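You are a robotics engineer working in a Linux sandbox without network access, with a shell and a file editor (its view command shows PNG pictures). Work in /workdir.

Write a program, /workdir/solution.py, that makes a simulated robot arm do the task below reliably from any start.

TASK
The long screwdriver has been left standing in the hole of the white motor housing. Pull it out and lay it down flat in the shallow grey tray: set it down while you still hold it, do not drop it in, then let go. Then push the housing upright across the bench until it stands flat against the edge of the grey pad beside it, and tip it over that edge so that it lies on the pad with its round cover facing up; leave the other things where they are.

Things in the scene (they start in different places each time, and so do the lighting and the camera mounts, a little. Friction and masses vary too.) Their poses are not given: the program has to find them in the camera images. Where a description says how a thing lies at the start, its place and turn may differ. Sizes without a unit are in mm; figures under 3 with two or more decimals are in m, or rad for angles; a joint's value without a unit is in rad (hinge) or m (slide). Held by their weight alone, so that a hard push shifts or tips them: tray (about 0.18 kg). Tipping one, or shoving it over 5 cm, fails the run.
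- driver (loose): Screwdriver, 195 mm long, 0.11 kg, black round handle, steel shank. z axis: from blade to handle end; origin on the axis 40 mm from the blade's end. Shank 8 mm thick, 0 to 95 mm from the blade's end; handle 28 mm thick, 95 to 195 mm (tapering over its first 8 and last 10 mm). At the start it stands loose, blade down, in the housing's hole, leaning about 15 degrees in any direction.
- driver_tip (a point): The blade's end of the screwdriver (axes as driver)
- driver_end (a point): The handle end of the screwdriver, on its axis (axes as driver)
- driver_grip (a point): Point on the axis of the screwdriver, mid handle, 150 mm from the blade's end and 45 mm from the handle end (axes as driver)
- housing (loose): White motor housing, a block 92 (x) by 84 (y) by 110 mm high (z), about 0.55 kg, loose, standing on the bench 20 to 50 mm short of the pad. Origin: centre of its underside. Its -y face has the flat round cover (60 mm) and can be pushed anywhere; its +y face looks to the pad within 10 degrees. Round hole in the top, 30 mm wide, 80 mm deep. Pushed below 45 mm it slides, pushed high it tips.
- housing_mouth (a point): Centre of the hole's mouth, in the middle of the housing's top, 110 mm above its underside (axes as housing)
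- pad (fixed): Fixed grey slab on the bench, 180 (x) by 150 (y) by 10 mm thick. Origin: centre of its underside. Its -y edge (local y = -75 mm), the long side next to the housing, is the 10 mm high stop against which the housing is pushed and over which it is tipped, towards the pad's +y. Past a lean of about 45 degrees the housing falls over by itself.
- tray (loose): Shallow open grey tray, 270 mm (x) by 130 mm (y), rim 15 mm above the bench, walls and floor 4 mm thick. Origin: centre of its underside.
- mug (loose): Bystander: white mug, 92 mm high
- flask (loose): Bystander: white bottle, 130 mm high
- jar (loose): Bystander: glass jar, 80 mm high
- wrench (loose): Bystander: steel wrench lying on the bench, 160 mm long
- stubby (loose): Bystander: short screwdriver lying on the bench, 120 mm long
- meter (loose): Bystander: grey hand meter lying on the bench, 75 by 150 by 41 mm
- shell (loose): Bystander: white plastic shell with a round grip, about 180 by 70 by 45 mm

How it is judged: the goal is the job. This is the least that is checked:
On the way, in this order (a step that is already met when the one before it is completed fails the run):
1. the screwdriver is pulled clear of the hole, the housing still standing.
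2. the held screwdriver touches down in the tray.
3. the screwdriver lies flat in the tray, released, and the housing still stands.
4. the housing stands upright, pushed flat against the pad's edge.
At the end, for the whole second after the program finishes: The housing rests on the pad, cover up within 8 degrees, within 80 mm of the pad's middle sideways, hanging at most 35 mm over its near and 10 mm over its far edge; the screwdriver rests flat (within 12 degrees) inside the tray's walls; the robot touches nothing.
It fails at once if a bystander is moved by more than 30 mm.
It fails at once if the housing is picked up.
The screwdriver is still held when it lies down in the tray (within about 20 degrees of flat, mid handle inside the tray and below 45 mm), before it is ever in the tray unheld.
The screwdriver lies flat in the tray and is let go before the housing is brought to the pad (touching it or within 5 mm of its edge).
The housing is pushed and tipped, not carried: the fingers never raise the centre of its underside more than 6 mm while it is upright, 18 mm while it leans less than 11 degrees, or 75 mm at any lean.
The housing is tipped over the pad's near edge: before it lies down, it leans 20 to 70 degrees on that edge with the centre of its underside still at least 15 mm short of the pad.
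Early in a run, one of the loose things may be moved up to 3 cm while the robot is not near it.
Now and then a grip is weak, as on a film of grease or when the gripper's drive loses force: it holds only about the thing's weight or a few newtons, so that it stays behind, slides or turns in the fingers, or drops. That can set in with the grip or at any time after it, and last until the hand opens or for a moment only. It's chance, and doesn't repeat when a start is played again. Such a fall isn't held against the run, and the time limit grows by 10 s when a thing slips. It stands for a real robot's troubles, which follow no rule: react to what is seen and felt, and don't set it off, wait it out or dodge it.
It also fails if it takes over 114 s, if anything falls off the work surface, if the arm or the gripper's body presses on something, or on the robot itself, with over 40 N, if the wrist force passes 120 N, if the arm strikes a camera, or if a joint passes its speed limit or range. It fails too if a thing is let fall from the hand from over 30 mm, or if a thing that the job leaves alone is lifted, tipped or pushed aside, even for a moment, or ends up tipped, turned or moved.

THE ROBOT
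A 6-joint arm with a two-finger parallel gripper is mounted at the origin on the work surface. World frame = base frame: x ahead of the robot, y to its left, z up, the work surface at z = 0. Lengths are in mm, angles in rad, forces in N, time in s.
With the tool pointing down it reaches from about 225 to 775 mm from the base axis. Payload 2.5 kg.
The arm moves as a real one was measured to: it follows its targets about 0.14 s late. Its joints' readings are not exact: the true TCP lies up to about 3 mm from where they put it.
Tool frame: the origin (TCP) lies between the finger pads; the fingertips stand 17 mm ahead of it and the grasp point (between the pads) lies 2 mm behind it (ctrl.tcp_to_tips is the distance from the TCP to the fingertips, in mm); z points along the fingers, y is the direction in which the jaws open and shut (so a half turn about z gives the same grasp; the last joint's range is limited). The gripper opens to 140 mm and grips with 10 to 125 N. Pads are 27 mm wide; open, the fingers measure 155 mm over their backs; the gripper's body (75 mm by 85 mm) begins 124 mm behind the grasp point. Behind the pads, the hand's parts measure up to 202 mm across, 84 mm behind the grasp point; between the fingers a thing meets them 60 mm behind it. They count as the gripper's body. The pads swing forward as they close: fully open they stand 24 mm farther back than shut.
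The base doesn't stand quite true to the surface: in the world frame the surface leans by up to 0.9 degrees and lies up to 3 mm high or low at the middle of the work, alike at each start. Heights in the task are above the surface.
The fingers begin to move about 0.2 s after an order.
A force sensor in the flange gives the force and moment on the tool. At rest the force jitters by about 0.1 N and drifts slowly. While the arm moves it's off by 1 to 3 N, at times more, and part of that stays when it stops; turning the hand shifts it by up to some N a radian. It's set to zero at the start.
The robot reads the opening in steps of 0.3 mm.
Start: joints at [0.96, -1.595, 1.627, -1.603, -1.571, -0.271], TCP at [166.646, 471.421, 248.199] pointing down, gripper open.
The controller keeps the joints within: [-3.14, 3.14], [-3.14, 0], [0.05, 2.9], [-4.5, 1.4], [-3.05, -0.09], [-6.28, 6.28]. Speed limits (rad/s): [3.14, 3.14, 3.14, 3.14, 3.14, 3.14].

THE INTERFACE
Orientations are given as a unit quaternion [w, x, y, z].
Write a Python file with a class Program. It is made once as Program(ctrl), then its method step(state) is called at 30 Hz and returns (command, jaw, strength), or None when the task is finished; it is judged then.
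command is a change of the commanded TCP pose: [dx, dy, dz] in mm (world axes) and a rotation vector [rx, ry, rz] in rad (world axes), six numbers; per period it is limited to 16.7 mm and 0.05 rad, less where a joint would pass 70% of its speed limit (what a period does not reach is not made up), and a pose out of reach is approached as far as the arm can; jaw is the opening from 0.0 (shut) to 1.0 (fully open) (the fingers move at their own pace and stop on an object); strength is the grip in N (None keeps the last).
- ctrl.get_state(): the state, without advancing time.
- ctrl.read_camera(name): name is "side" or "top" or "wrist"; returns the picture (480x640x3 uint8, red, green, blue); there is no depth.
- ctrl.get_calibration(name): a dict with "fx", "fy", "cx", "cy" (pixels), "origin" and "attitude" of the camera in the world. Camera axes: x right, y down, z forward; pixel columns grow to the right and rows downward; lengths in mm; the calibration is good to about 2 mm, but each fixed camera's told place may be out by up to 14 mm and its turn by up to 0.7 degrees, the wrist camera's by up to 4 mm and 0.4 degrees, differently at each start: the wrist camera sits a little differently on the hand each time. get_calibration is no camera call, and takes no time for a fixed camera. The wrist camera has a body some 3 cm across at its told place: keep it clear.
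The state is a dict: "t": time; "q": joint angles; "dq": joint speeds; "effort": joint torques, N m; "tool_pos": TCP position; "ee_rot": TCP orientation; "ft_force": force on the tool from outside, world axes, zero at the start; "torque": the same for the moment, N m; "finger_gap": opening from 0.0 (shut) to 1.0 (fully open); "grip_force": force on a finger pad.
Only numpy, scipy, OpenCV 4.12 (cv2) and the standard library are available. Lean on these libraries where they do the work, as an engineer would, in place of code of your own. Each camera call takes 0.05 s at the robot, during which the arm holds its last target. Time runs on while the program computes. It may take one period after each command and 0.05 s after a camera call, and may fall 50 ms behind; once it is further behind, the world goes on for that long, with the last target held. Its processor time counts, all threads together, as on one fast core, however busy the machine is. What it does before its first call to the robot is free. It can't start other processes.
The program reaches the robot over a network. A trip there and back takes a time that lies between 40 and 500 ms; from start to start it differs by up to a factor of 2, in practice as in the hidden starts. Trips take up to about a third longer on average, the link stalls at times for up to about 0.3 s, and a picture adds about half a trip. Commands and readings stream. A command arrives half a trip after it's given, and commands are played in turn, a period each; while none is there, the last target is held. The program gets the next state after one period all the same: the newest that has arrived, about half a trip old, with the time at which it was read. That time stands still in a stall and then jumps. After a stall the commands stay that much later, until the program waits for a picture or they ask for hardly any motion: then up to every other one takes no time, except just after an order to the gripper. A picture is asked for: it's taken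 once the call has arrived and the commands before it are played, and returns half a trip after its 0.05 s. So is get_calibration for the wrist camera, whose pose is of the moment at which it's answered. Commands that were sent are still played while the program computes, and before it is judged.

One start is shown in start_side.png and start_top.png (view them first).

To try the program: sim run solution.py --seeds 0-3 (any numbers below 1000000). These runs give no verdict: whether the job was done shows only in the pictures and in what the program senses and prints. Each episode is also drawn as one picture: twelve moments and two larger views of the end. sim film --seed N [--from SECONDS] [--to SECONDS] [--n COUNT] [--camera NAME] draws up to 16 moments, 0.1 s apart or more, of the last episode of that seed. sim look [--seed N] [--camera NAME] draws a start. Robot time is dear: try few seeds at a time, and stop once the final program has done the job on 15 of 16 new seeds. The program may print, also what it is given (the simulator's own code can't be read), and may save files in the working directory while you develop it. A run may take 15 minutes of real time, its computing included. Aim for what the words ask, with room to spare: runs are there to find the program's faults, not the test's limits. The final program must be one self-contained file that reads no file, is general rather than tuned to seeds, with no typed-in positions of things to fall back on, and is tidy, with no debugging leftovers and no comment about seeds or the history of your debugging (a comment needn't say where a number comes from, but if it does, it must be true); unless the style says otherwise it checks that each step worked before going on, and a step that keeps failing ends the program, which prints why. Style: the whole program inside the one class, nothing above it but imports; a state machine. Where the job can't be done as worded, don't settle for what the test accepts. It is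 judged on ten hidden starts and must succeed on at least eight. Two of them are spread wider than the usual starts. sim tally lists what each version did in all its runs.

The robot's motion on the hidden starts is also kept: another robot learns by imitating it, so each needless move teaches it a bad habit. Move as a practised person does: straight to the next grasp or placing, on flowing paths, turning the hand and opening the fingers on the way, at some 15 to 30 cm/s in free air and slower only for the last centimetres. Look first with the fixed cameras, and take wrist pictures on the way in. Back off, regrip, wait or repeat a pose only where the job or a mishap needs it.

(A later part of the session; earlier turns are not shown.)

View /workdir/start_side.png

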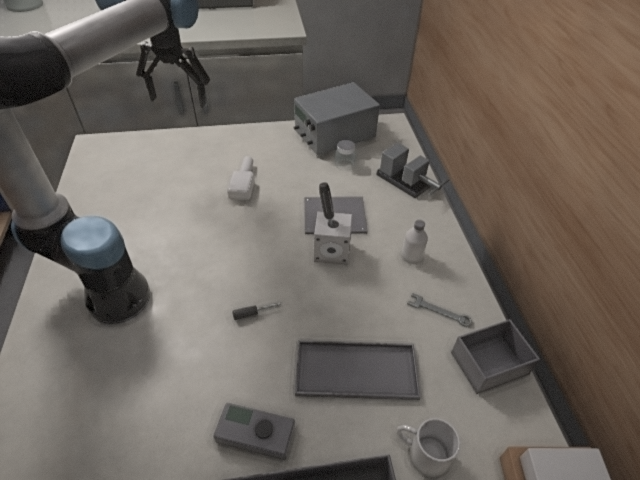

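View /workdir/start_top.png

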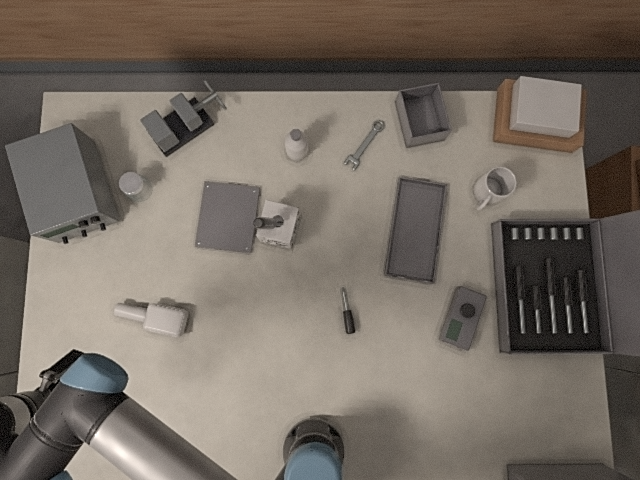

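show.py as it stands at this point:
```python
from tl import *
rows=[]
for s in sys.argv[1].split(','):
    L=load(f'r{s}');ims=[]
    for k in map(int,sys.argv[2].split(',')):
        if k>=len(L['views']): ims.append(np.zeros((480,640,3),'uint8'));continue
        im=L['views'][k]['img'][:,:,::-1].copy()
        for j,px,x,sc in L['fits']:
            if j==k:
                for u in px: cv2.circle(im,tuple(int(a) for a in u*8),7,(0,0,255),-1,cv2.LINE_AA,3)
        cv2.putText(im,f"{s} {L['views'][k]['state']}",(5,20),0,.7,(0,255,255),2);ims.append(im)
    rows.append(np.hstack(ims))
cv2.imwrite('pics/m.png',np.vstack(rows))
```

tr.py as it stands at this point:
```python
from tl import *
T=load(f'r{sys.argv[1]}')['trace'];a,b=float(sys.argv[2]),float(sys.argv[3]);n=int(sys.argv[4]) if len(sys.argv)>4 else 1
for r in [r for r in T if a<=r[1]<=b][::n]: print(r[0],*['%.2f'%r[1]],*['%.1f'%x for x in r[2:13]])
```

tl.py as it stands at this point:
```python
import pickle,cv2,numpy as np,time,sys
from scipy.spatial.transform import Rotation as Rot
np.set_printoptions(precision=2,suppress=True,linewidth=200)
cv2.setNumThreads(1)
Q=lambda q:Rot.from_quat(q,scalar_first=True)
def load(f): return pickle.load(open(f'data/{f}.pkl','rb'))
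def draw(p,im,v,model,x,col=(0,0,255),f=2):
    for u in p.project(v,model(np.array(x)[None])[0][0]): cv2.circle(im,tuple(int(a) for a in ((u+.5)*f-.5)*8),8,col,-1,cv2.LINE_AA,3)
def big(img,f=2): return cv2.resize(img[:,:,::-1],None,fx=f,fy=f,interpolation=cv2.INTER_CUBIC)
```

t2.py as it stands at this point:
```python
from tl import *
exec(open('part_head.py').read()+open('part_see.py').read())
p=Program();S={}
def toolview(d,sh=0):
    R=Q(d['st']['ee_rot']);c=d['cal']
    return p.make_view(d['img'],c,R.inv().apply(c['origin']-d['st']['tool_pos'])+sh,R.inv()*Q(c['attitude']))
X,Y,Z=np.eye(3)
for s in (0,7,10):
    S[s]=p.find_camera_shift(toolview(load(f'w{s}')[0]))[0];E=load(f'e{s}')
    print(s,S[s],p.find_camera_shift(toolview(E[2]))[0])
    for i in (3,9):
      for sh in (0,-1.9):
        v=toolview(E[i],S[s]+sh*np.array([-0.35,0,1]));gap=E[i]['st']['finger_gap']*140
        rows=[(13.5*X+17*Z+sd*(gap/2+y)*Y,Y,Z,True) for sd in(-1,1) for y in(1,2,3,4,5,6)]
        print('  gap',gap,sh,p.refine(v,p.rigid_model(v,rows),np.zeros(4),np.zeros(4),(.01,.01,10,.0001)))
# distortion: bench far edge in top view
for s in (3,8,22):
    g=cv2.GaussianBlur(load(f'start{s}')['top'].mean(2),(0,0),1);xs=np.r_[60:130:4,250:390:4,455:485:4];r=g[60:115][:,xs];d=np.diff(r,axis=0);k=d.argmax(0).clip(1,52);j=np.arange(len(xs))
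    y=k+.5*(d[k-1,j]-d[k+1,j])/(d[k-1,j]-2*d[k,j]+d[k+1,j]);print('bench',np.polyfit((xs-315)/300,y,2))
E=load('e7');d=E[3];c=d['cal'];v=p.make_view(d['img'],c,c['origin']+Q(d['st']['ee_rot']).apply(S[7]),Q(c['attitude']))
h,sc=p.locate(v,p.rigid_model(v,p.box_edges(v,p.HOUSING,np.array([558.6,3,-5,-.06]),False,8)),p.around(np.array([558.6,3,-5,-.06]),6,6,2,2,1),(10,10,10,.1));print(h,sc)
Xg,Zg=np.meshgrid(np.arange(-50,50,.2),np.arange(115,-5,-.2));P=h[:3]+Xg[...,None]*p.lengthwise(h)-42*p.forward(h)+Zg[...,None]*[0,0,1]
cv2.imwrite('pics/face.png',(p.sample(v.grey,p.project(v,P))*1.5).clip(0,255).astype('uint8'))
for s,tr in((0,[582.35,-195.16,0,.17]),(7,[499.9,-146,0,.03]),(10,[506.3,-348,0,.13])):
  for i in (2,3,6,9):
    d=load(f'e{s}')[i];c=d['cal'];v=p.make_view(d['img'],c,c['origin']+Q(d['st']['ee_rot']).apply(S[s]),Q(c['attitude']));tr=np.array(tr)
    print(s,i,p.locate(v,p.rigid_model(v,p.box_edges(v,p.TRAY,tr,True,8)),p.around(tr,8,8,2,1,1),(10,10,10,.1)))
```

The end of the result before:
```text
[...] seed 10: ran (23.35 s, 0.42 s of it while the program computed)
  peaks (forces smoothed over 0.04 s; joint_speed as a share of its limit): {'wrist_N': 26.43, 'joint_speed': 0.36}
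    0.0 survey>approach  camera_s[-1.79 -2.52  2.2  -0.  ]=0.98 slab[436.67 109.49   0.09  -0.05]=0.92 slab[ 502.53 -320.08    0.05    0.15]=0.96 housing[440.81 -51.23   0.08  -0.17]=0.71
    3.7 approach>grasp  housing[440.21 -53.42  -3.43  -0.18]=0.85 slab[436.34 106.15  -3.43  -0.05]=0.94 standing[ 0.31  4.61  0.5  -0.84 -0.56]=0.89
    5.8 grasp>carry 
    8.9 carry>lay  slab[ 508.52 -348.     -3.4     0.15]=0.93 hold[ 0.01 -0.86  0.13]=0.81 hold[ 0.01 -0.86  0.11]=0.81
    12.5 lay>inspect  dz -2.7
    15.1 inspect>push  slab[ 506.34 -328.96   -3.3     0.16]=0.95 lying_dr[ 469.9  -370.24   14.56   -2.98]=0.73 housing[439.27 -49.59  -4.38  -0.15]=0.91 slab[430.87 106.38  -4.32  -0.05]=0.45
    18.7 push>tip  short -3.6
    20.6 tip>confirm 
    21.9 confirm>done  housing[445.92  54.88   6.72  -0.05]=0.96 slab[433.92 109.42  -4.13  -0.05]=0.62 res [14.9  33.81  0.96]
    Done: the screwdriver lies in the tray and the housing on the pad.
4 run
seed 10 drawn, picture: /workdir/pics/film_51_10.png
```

```bash
cd /workdir; python3 show.py 0,7,10 3,4,5,6; python3 tr.py 7 10.8 13.7 2; echo;python3 tr.py 7 18.6 22 2
```

View /workdir/pics/m.png

```text
lay 10.88 465.4 -146.2 51.4 464.2 -146.4 31.2 -1.2 -2.1 -1.2 25.5 40.7
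lay 10.93 464.7 -146.2 43.6 464.2 -146.4 30.6 -0.6 -1.3 -1.4 25.5 40.7
lay 10.98 464.3 -146.2 39.1 464.2 -146.4 30.0 -0.5 -1.6 -1.4 25.5 40.7
lay 11.04 464.1 -146.2 35.9 464.2 -146.4 29.4 -1.1 -1.3 -0.9 25.5 40.7
lay 11.12 464.1 -146.3 33.9 464.2 -146.4 28.8 -1.0 -1.8 -0.8 25.5 40.7
lay 11.20 464.1 -146.3 32.6 464.2 -146.4 28.2 -1.1 -2.1 0.2 25.5 40.7
lay 11.27 464.1 -146.3 31.9 464.2 -146.4 27.6 -1.0 -2.3 0.1 25.5 40.7
lay 11.32 464.1 -146.3 31.3 464.2 -146.4 27.0 -0.7 -2.6 -0.0 25.5 40.7
lay 11.37 464.1 -146.3 30.9 464.2 -146.4 26.4 -0.6 -2.5 -0.3 25.5 40.7
lay 11.37 464.1 -146.3 30.9 464.2 -146.4 25.8 -0.6 -2.5 -0.3 25.5 40.7
lay 11.37 464.1 -146.3 30.9 464.2 -146.4 25.2 -0.6 -2.5 -0.3 25.5 40.7
lay 11.37 464.1 -146.3 30.9 464.2 -146.4 24.6 -0.6 -2.5 -0.3 25.5 40.7
lay 11.66 464.1 -146.3 28.3 464.2 -146.4 24.0 -0.3 -2.7 0.0 25.5 40.7
lay 11.73 464.1 -146.3 28.0 464.2 -146.4 23.4 -0.4 -3.0 -0.1 25.5 40.7
lay 11.81 464.1 -146.3 27.8 464.2 -146.4 22.8 -0.4 -2.7 0.0 25.5 40.7
lay 11.88 464.1 -146.3 27.6 464.2 -146.4 22.2 -0.6 -2.4 -0.2 25.5 40.7
lay 11.93 464.1 -146.3 27.3 464.2 -146.4 21.6 -0.2 -2.6 -0.2 25.5 40.7
lay 12.00 464.1 -146.3 26.7 464.2 -146.4 21.0 -0.5 -2.4 -0.4 25.5 40.7
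lay 12.07 464.1 -146.3 26.1 464.2 -146.4 20.4 -0.6 -2.8 -0.3 25.5 40.7
lay 12.14 464.1 -146.3 25.4 464.2 -146.4 19.8 -0.6 -2.3 -0.3 25.5 40.7
lay 12.20 464.1 -146.3 24.9 464.2 -146.4 19.2 -0.4 -2.6 -0.3 25.5 40.7
lay 12.27 464.1 -146.3 24.3 464.2 -146.4 18.6 -0.1 -2.5 -0.4 25.5 40.7
lay 12.33 464.1 -146.3 23.7 464.2 -146.4 18.0 -0.2 -2.3 -0.2 25.5 40.7
lay 12.41 464.1 -146.3 23.1 464.2 -146.4 17.4 -1.2 -2.3 0.6 25.5 40.7
lay 12.47 464.2 -146.4 22.6 464.2 -146.4 16.8 -1.6 -2.3 1.2 25.5 40.7
lay 12.53 464.2 -146.4 22.1 464.2 -146.4 16.2 -1.6 -2.2 2.3 25.5 40.8
lay 12.57 464.3 -146.4 21.9 464.2 -146.4 15.6 -1.7 -1.9 2.5 25.5 40.8
lay 12.63 464.4 -146.5 21.4 464.2 -146.4 15.7 -2.6 -1.2 6.1 25.5 41.1
lay 12.68 464.6 -146.6 21.2 464.3 -146.4 18.3 -3.5 -0.3 10.2 25.5 41.5
lay 12.75 464.9 -146.7 20.9 464.4 -146.5 21.0 -4.8 0.1 15.5 25.5 42.3
lay 12.87 465.4 -147.0 20.6 464.4 -146.5 21.4 -7.3 1.3 24.6 25.5 44.8
lay 12.93 465.8 -147.2 20.4 464.4 -146.5 21.4 -8.9 1.6 30.4 25.5 46.9
lay 13.01 466.1 -147.4 20.2 464.4 -146.5 21.4 -10.3 1.8 36.6 25.5 49.6
lay 13.08 466.5 -147.6 20.1 464.4 -146.5 21.4 -11.9 2.7 43.5 25.5 52.6
lay 13.15 466.9 -147.8 19.9 464.4 -146.5 21.4 -13.4 3.4 49.2 25.5 55.3
lay 13.18 467.0 -147.8 19.9 464.4 -146.5 21.4 -13.5 3.3 51.4 25.5 56.3
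lay 13.24 467.3 -147.9 19.8 464.4 -146.5 21.4 -13.5 3.3 52.4 25.5 57.0
lay 13.31 467.1 -147.8 20.3 464.4 -146.5 21.4 5.9 -3.0 23.9 25.5 46.9
lay 13.41 465.6 -147.2 21.1 464.4 -146.5 21.4 0.8 -3.1 7.1 25.5 41.3
lay 13.47 465.0 -146.9 21.4 464.4 -146.5 21.4 0.2 -2.5 3.7 25.5 40.9
lay 13.54 464.8 -146.7 21.6 464.4 -146.5 21.4 -0.2 -2.7 2.4 25.5 40.8
inspect 13.61 464.5 -146.6 21.4 464.4 -146.5 21.5 -0.8 -2.0 0.4 37.4 0.0
inspect 13.65 464.4 -146.5 21.4 464.4 -146.5 22.8 -0.9 -2.4 0.8 46.7 0.0

push 18.60 550.3 -37.7 45.4 550.8 -29.2 45.3 -0.4 -2.5 0.4 32.0 0.7
push 18.67 550.3 -35.1 45.3 550.9 -28.6 45.3 -0.1 -1.8 0.7 32.0 0.8
push 18.73 550.4 -33.3 45.3 551.0 -28.0 45.3 -0.6 -1.8 1.1 32.0 0.8
push 18.80 550.5 -32.1 45.3 551.0 -27.4 45.3 0.2 -1.6 1.1 32.0 0.8
push 18.82 550.6 -31.8 45.3 551.1 -26.8 45.3 -0.1 -1.8 1.4 32.0 0.8
push 18.89 550.7 -31.0 45.3 551.2 -26.2 45.3 -0.5 -2.1 1.4 32.0 0.8
push 19.00 550.8 -30.0 45.3 551.3 -25.6 45.3 -0.7 -2.7 0.6 32.0 0.9
push 19.06 550.9 -29.4 45.4 551.4 -25.0 45.3 -0.5 -2.7 0.7 32.0 0.9
push 19.13 551.0 -28.8 45.4 551.4 -24.4 45.3 0.2 -2.8 0.5 32.0 0.9
push 19.19 551.0 -28.2 45.3 551.5 -23.8 45.3 -0.2 -2.7 0.2 32.0 0.9
push 19.25 551.1 -27.7 45.3 551.6 -23.2 45.3 -0.2 -2.6 1.2 32.0 0.9
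push 19.33 551.2 -27.0 45.4 551.7 -22.6 45.3 -0.0 -2.3 0.8 32.0 0.9
push 19.39 551.2 -26.6 45.4 551.7 -22.1 45.3 -1.0 -3.9 2.0 32.0 1.8
push 19.46 551.3 -26.3 45.4 551.8 -21.5 45.3 -2.4 -6.0 2.5 32.0 3.0
push 19.54 551.3 -26.0 45.4 551.8 -21.6 45.3 -4.0 -9.1 3.7 32.0 4.8
push 19.59 551.3 -25.8 45.4 551.5 -24.4 45.3 -5.3 -11.3 4.5 32.0 5.9
push 19.66 551.3 -25.7 45.4 551.3 -26.0 45.4 -6.9 -14.1 5.5 32.0 7.4
tip 19.73 551.3 -25.5 45.4 551.1 -27.3 45.4 -7.9 -17.4 6.5 32.0 9.2
tip 19.80 551.4 -25.3 45.4 550.7 -30.7 45.4 -9.4 -20.7 7.5 32.0 10.8
tip 19.87 551.4 -25.1 45.4 550.5 -32.0 45.4 -10.3 -23.7 8.6 32.0 12.4
tip 19.93 551.4 -25.1 45.5 550.5 -32.0 46.6 -11.1 -24.5 8.4 32.0 12.9
tip 20.00 551.3 -25.5 45.4 550.5 -32.1 52.7 -8.5 -16.8 5.6 32.0 8.9
tip 20.07 551.2 -26.0 45.4 550.5 -32.3 63.7 -4.8 -8.5 2.7 32.0 4.6
tip 20.12 551.1 -26.4 45.4 550.4 -32.5 75.9 -2.6 -2.7 0.9 32.0 1.6
tip 20.20 551.0 -28.0 45.4 550.4 -32.7 88.0 -0.1 0.8 0.7 32.0 0.0
tip 20.27 550.8 -30.0 45.4 550.6 -31.6 98.0 0.2 0.1 0.2 32.0 0.0
tip 20.31 550.6 -30.8 45.5 551.0 -28.2 104.4 -0.1 0.2 -0.4 32.0 0.0
tip 20.38 550.4 -31.5 46.9 551.7 -23.2 109.3 -0.4 -0.2 -1.3 32.0 0.0
tip 20.47 550.2 -31.9 54.4 552.4 -17.7 114.6 -0.4 0.2 -0.8 32.0 0.0
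tip 20.52 550.3 -32.1 61.4 553.1 -11.9 119.7 -0.6 -0.6 -0.6 32.0 0.0
tip 20.59 550.5 -32.5 73.7 553.9 -5.9 124.4 -0.3 -0.6 -0.5 32.0 0.0
tip 20.66 550.7 -32.3 84.9 554.7 0.4 128.6 -0.4 -0.9 0.0 32.0 0.0
tip 20.73 551.0 -31.1 94.4 555.6 6.9 132.4 -1.1 -0.6 1.0 32.0 0.0
tip 20.79 551.3 -28.1 101.7 556.5 13.5 135.8 0.5 0.0 0.8 32.0 0.0
tip 20.86 551.7 -24.0 107.6 557.3 20.4 138.6 -0.4 -1.9 -0.8 32.0 0.8
tip 20.93 552.4 -18.2 113.7 558.3 27.3 141.0 -0.9 -2.1 -0.7 32.0 0.7
tip 20.99 553.0 -13.3 118.2 559.2 34.4 142.8 -0.6 -1.8 -0.9 32.0 0.6
tip 21.06 553.8 -7.4 122.9 560.1 41.6 144.2 -0.2 -2.6 -0.9 32.0 0.6
tip 21.12 554.6 -1.2 127.3 561.1 48.8 145.1 -0.2 -1.5 -0.2 32.0 0.5
tip 21.19 555.5 5.3 131.2 562.0 56.1 145.4 -0.3 -1.6 0.2 32.0 0.4
tip 21.26 556.3 11.9 134.7 563.0 63.3 145.2 -0.5 -1.2 -0.3 32.0 0.4
tip 21.32 557.2 18.7 137.6 563.9 70.6 144.6 -0.2 -0.8 0.1 32.0 0.3
tip 21.39 558.1 25.7 140.1 564.8 77.1 143.6 -0.0 -0.9 0.2 32.0 0.3
tip 21.46 559.1 32.7 142.1 565.2 80.7 143.0 -0.8 -0.9 0.8 32.0 0.2
tip 21.53 560.1 40.8 143.8 565.3 81.4 142.9 -0.2 -1.1 0.0 32.0 0.1
confirm 21.59 561.0 47.1 144.6 565.3 81.1 143.0 -0.5 -0.7 -0.6 32.0 0.1
confirm 21.66 561.9 54.4 145.1 565.1 79.6 144.3 0.4 0.2 0.0 32.0 0.0
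confirm 21.72 562.7 60.7 145.0 564.6 75.5 147.5 -0.5 -1.4 0.2 32.0 0.0
confirm 21.80 563.9 69.5 144.4 563.6 68.5 153.0 -0.2 -0.8 0.3 32.0 0.0
confirm 21.87 564.5 75.3 143.7 562.5 59.6 160.1 0.1 0.1 0.4 32.0 0.0
confirm 21.93 564.9 78.8 143.2 561.2 50.0 167.8 -0.1 0.7 0.0 32.0 0.0
confirm 21.97 565.0 79.7 143.1 560.0 40.4 175.4 -0.3 -0.1 0.1 32.0 0.0
```

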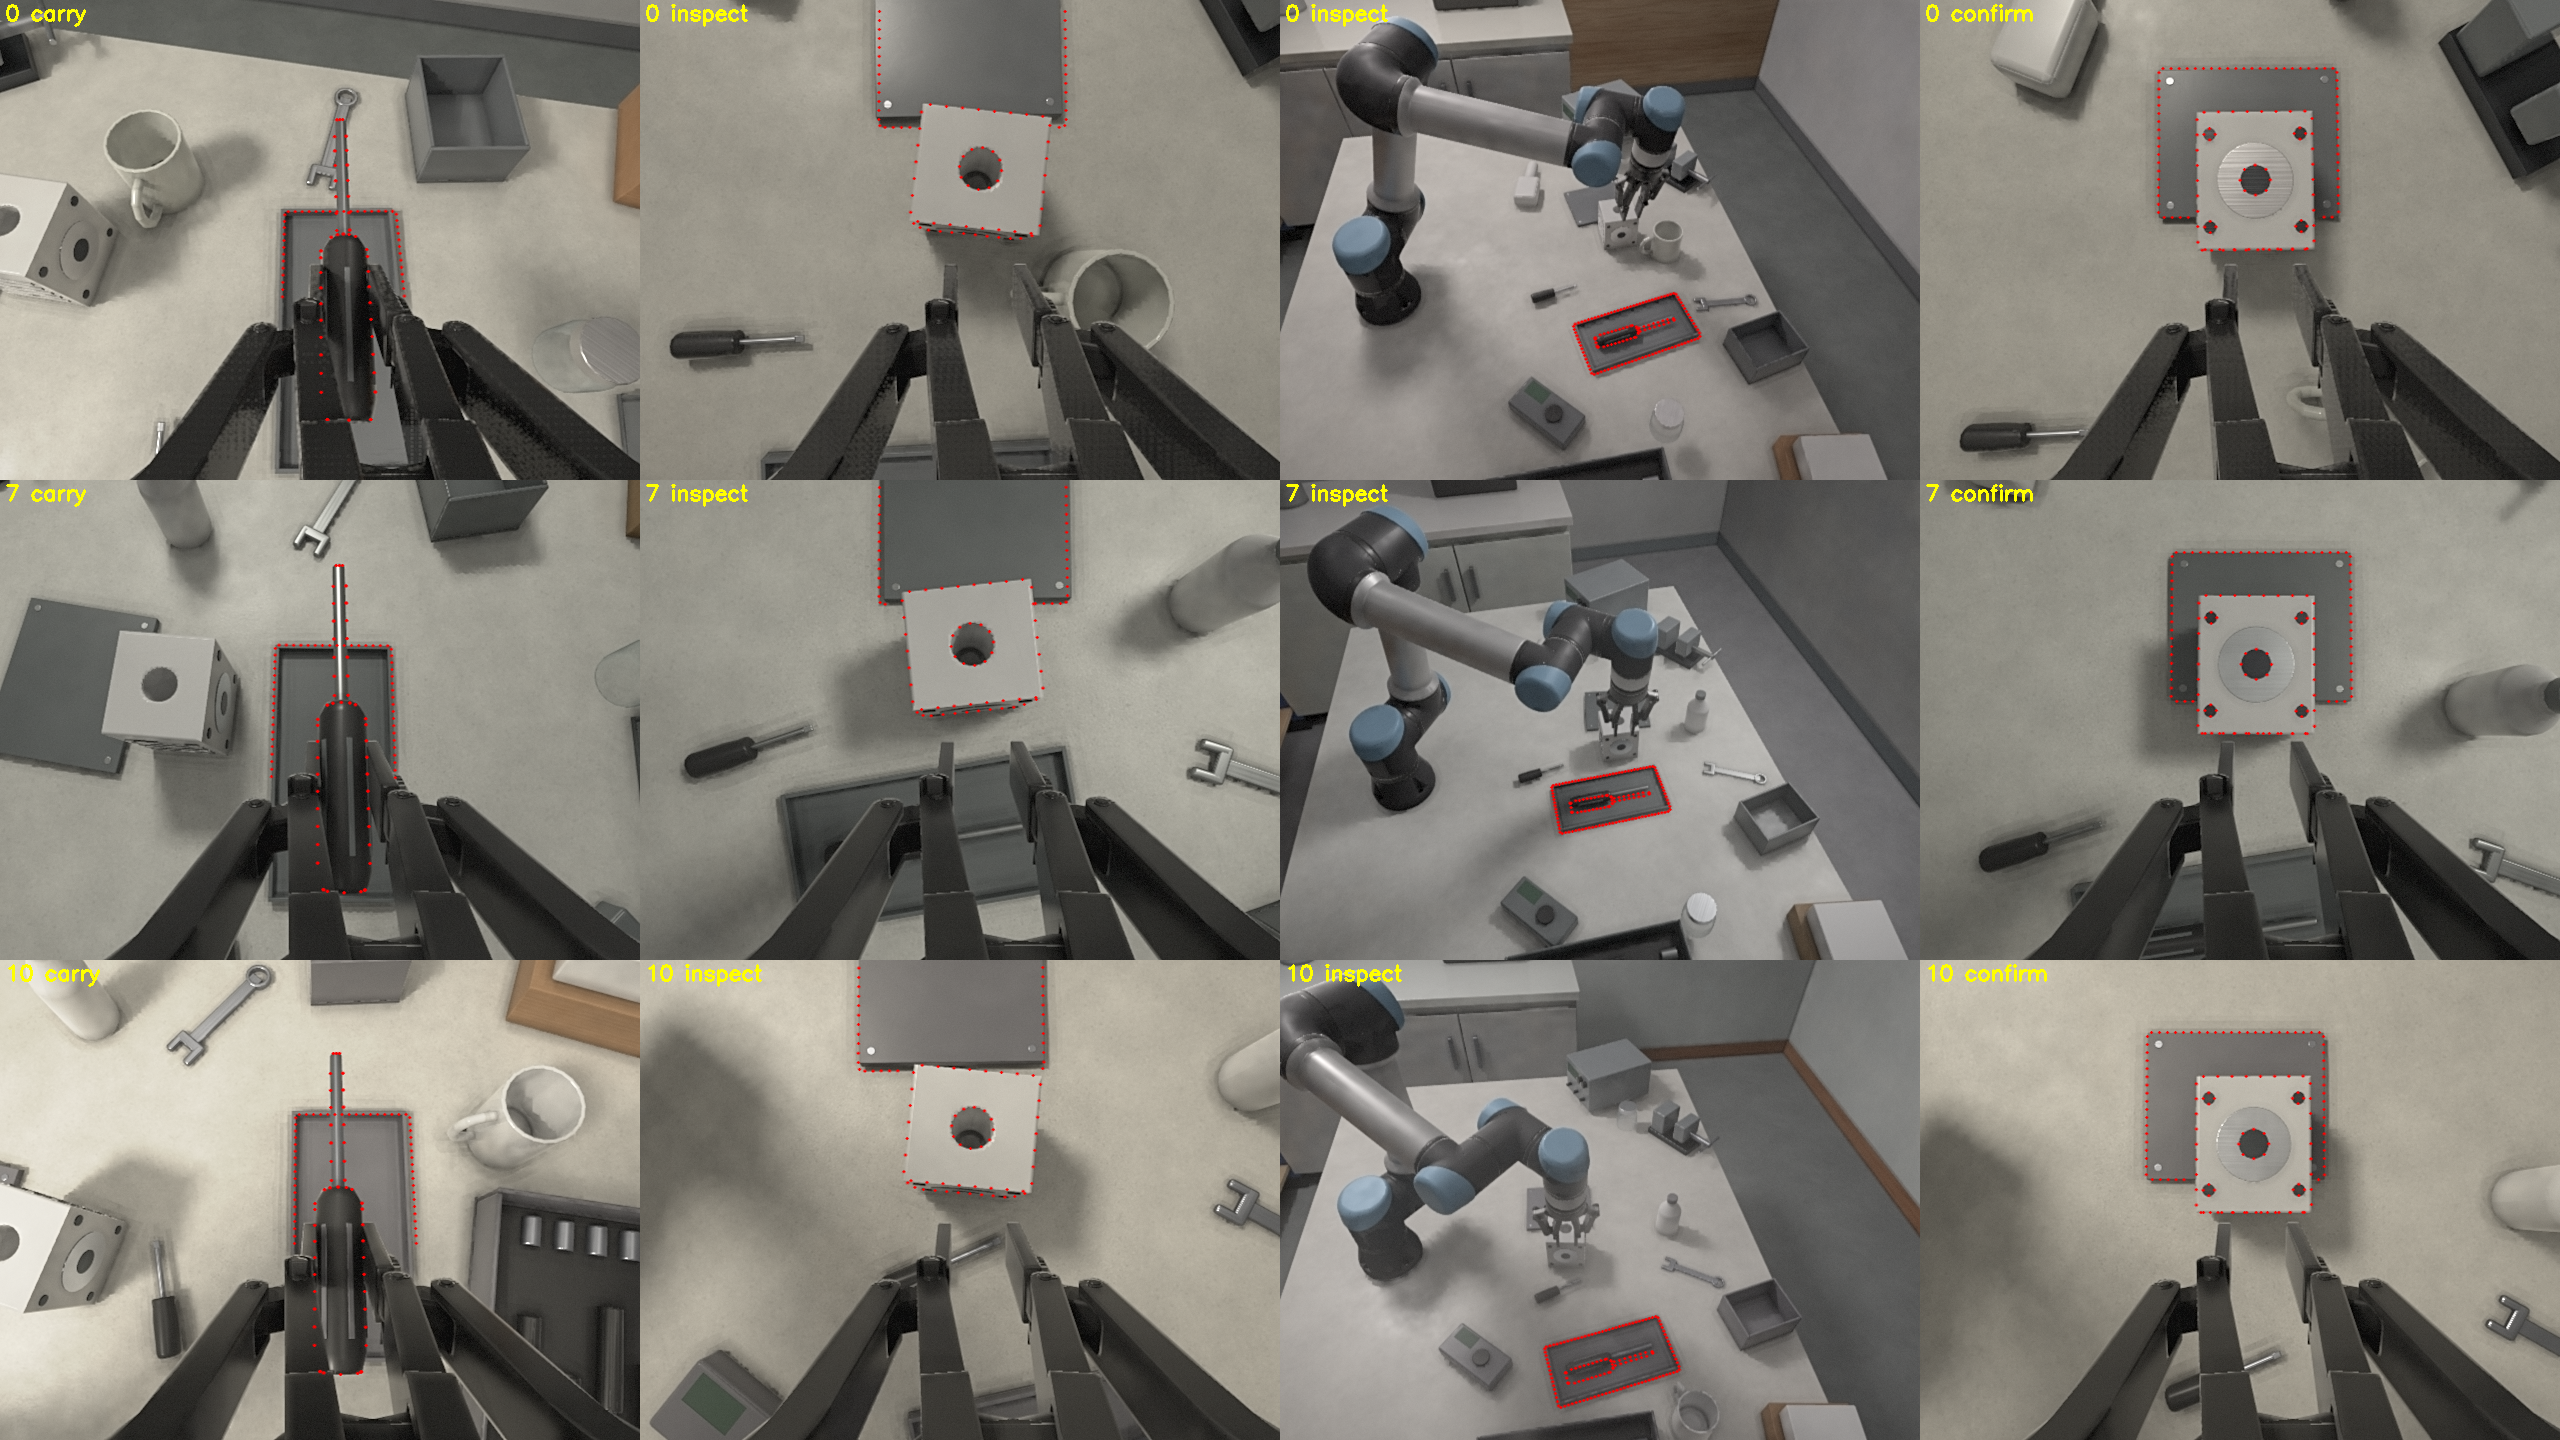

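```bash
cd /workdir; cat >> tl.py <<'E'
from types import SimpleNamespace as NS
def prog():
    g={};exec(open('part_head.py').read()+open('part_states.py').read()+open('part_see.py').read(),g)
    return g['Program'](NS(tcp_to_tips=17.))
def restore(p,V):
    for k in('pad','tray','housing','driver','pos'): setattr(p,k,V[k])
    p.rot=Rot.from_quat(V['rot']);p.hold=V['hold'] and NS(**V['hold'])
    return p.make_view(V['img'],V['cal'],V['o'],Rot.from_quat(V['r']))
E
cat > t4.py <<'E'
from tl import *
p=prog();ims=[]
for s in(0,3,5,7,10):
    L=load(f'r{s}');V=L['views'];print('seed',s)
    for k in (2,4,len(V)-1):
        v=restore(p,V[k]);F=[f for f in L['fits'] if f[0]==k];h=F[0][2];pad=np.r_[p.pad[:2],h[2]-10*(k>4),p.pad[3]] if k>2 else F[1][2]
        m=p.rigid_model(v,p.box_edges(v,p.PAD,pad,True,5));x=p.refine(v,m,pad,pad,(20,20,20,.1),(7,5,3,2))
        print('  ',k,'housing',h,'pad free',x,p.scores(v,m,x[None]))
    h2=p.refine(v,p.housing_model(v,h,True),h,h,(20,20,20,.1));print('   lying free z',h2)
    im=big(V[-1]['img'],4);draw(p,im,v,m,x,f=4);draw(p,im,v,p.housing_model(v,h,True),h2,f=4);ims.append(im[220:1060,880:1720])
    v=restore(p,V[2]);F=[f for f in L['fits'] if f[0]==2];h=F[0][2];x0=F[2][2];mid=h[:3]+[0,0,70]
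    def place(x):
        lean,hd=x[:,:1],np.c_[np.cos(x[:,1]),np.sin(x[:,1])];ax=np.c_[np.sin(lean)*hd,np.cos(lean)];return mid+x[:,2:]-ax*40/np.cos(lean),ax
    m=p.driver_model(v,place,False);pr=np.r_[.265,x0[1],0,0,0];x=p.refine(v,m,x0,pr,(.002,.5,1,1,5),(3,2,2));print('   driver',x0,x,p.scores(v,m,np.array([x0,x]),.012))
cv2.imwrite('pics/m.png',np.hstack([ims[0],ims[3]]))
E
python3 t4.py
```

View /workdir/pics/m.png

```text
seed 0
   2 housing [600.78 118.07  -1.23   0.05] pad free [576.58 260.86  -1.59   0.15] [0.39]
   4 housing [600.79 121.75  -1.67   0.04] pad free [573.91 258.63   1.41   0.17] [0.2]
   6 housing [586.01 212.61   8.74   0.16] pad free [574.94 263.96   0.64   0.16] [0.55]
   lying free z [585.96 212.39   9.8    0.16]
   driver [ 0.28  3.09  0.98 -1.1   0.21] [ 0.27  3.15  0.14 -0.72 -1.94] [0.72 0.72]
seed 3
   2 housing [445.36 133.39  -0.48  -0.07] pad free [455.21 284.75  -0.37   0.04] [0.42]
   4 housing [444.81 135.01  -2.71  -0.05] pad free [452.82 282.73   5.52   0.05] [0.45]
   6 housing [440.24 234.07   7.21   0.04] pad free [453.63 283.59   6.3    0.04] [0.78]
   lying free z [440.22 234.07   7.19   0.04]
   driver [ 0.25  0.15  0.62 -1.06 -0.51] [ 0.27  0.06  0.97 -1.26 -2.47] [0.92 0.94]
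seed 5
   2 housing [522.35  -1.65  -0.22  -0.35] pad free [556.57 133.47  -2.74  -0.2 ] [0.46]
   4 housing [522.19  -1.09  -0.5   -0.33] pad free [553.47 133.12  -0.06  -0.19] [0.43]
   5 housing [539.62  88.05   9.43  -0.2 ] pad free [555.08 134.92   6.5   -0.19] [0.81]
   lying free z [539.7   88.31   8.65  -0.2 ]
   driver [ 0.26  5.82  0.35 -0.8  -0.31] [ 0.27  5.81  0.57 -1.06 -0.86] [0.93 0.93]
seed 7
   2 housing [558.62   4.08  -3.21  -0.04] pad free [584.48 144.16   0.17  -0.14] [0.44]
   4 housing [555.79   8.91  -2.34  -0.03] pad free [585.27 147.46 -11.49  -0.12] [0.15]
   6 housing [568.11  94.32   8.06  -0.13] pad free [580.74 141.43   7.67  -0.13] [0.79]
   lying free z [568.03  94.24   8.71  -0.13]
   driver [ 0.31  4.85  0.58 -0.93 -0.09] [ 0.27  4.81  0.84 -1.31  0.44] [0.88 0.86]
seed 10
   2 housing [440.21 -53.42  -3.43  -0.18] pad free [434.7  108.59   1.78  -0.06] [0.36]
   4 housing [439.27 -49.59  -4.38  -0.15] pad free [432.81 103.75   5.58  -0.04] [0.55]
   6 housing [445.92  54.88   6.72  -0.05] pad free [435.92 104.59   6.42  -0.05] [0.78]
   lying free z [445.88  54.82   7.28  -0.05]
   driver [ 0.31  4.61  0.5  -0.84 -0.56] [ 0.27  4.56  0.47 -1.52 -0.32] [0.89 0.89]
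```

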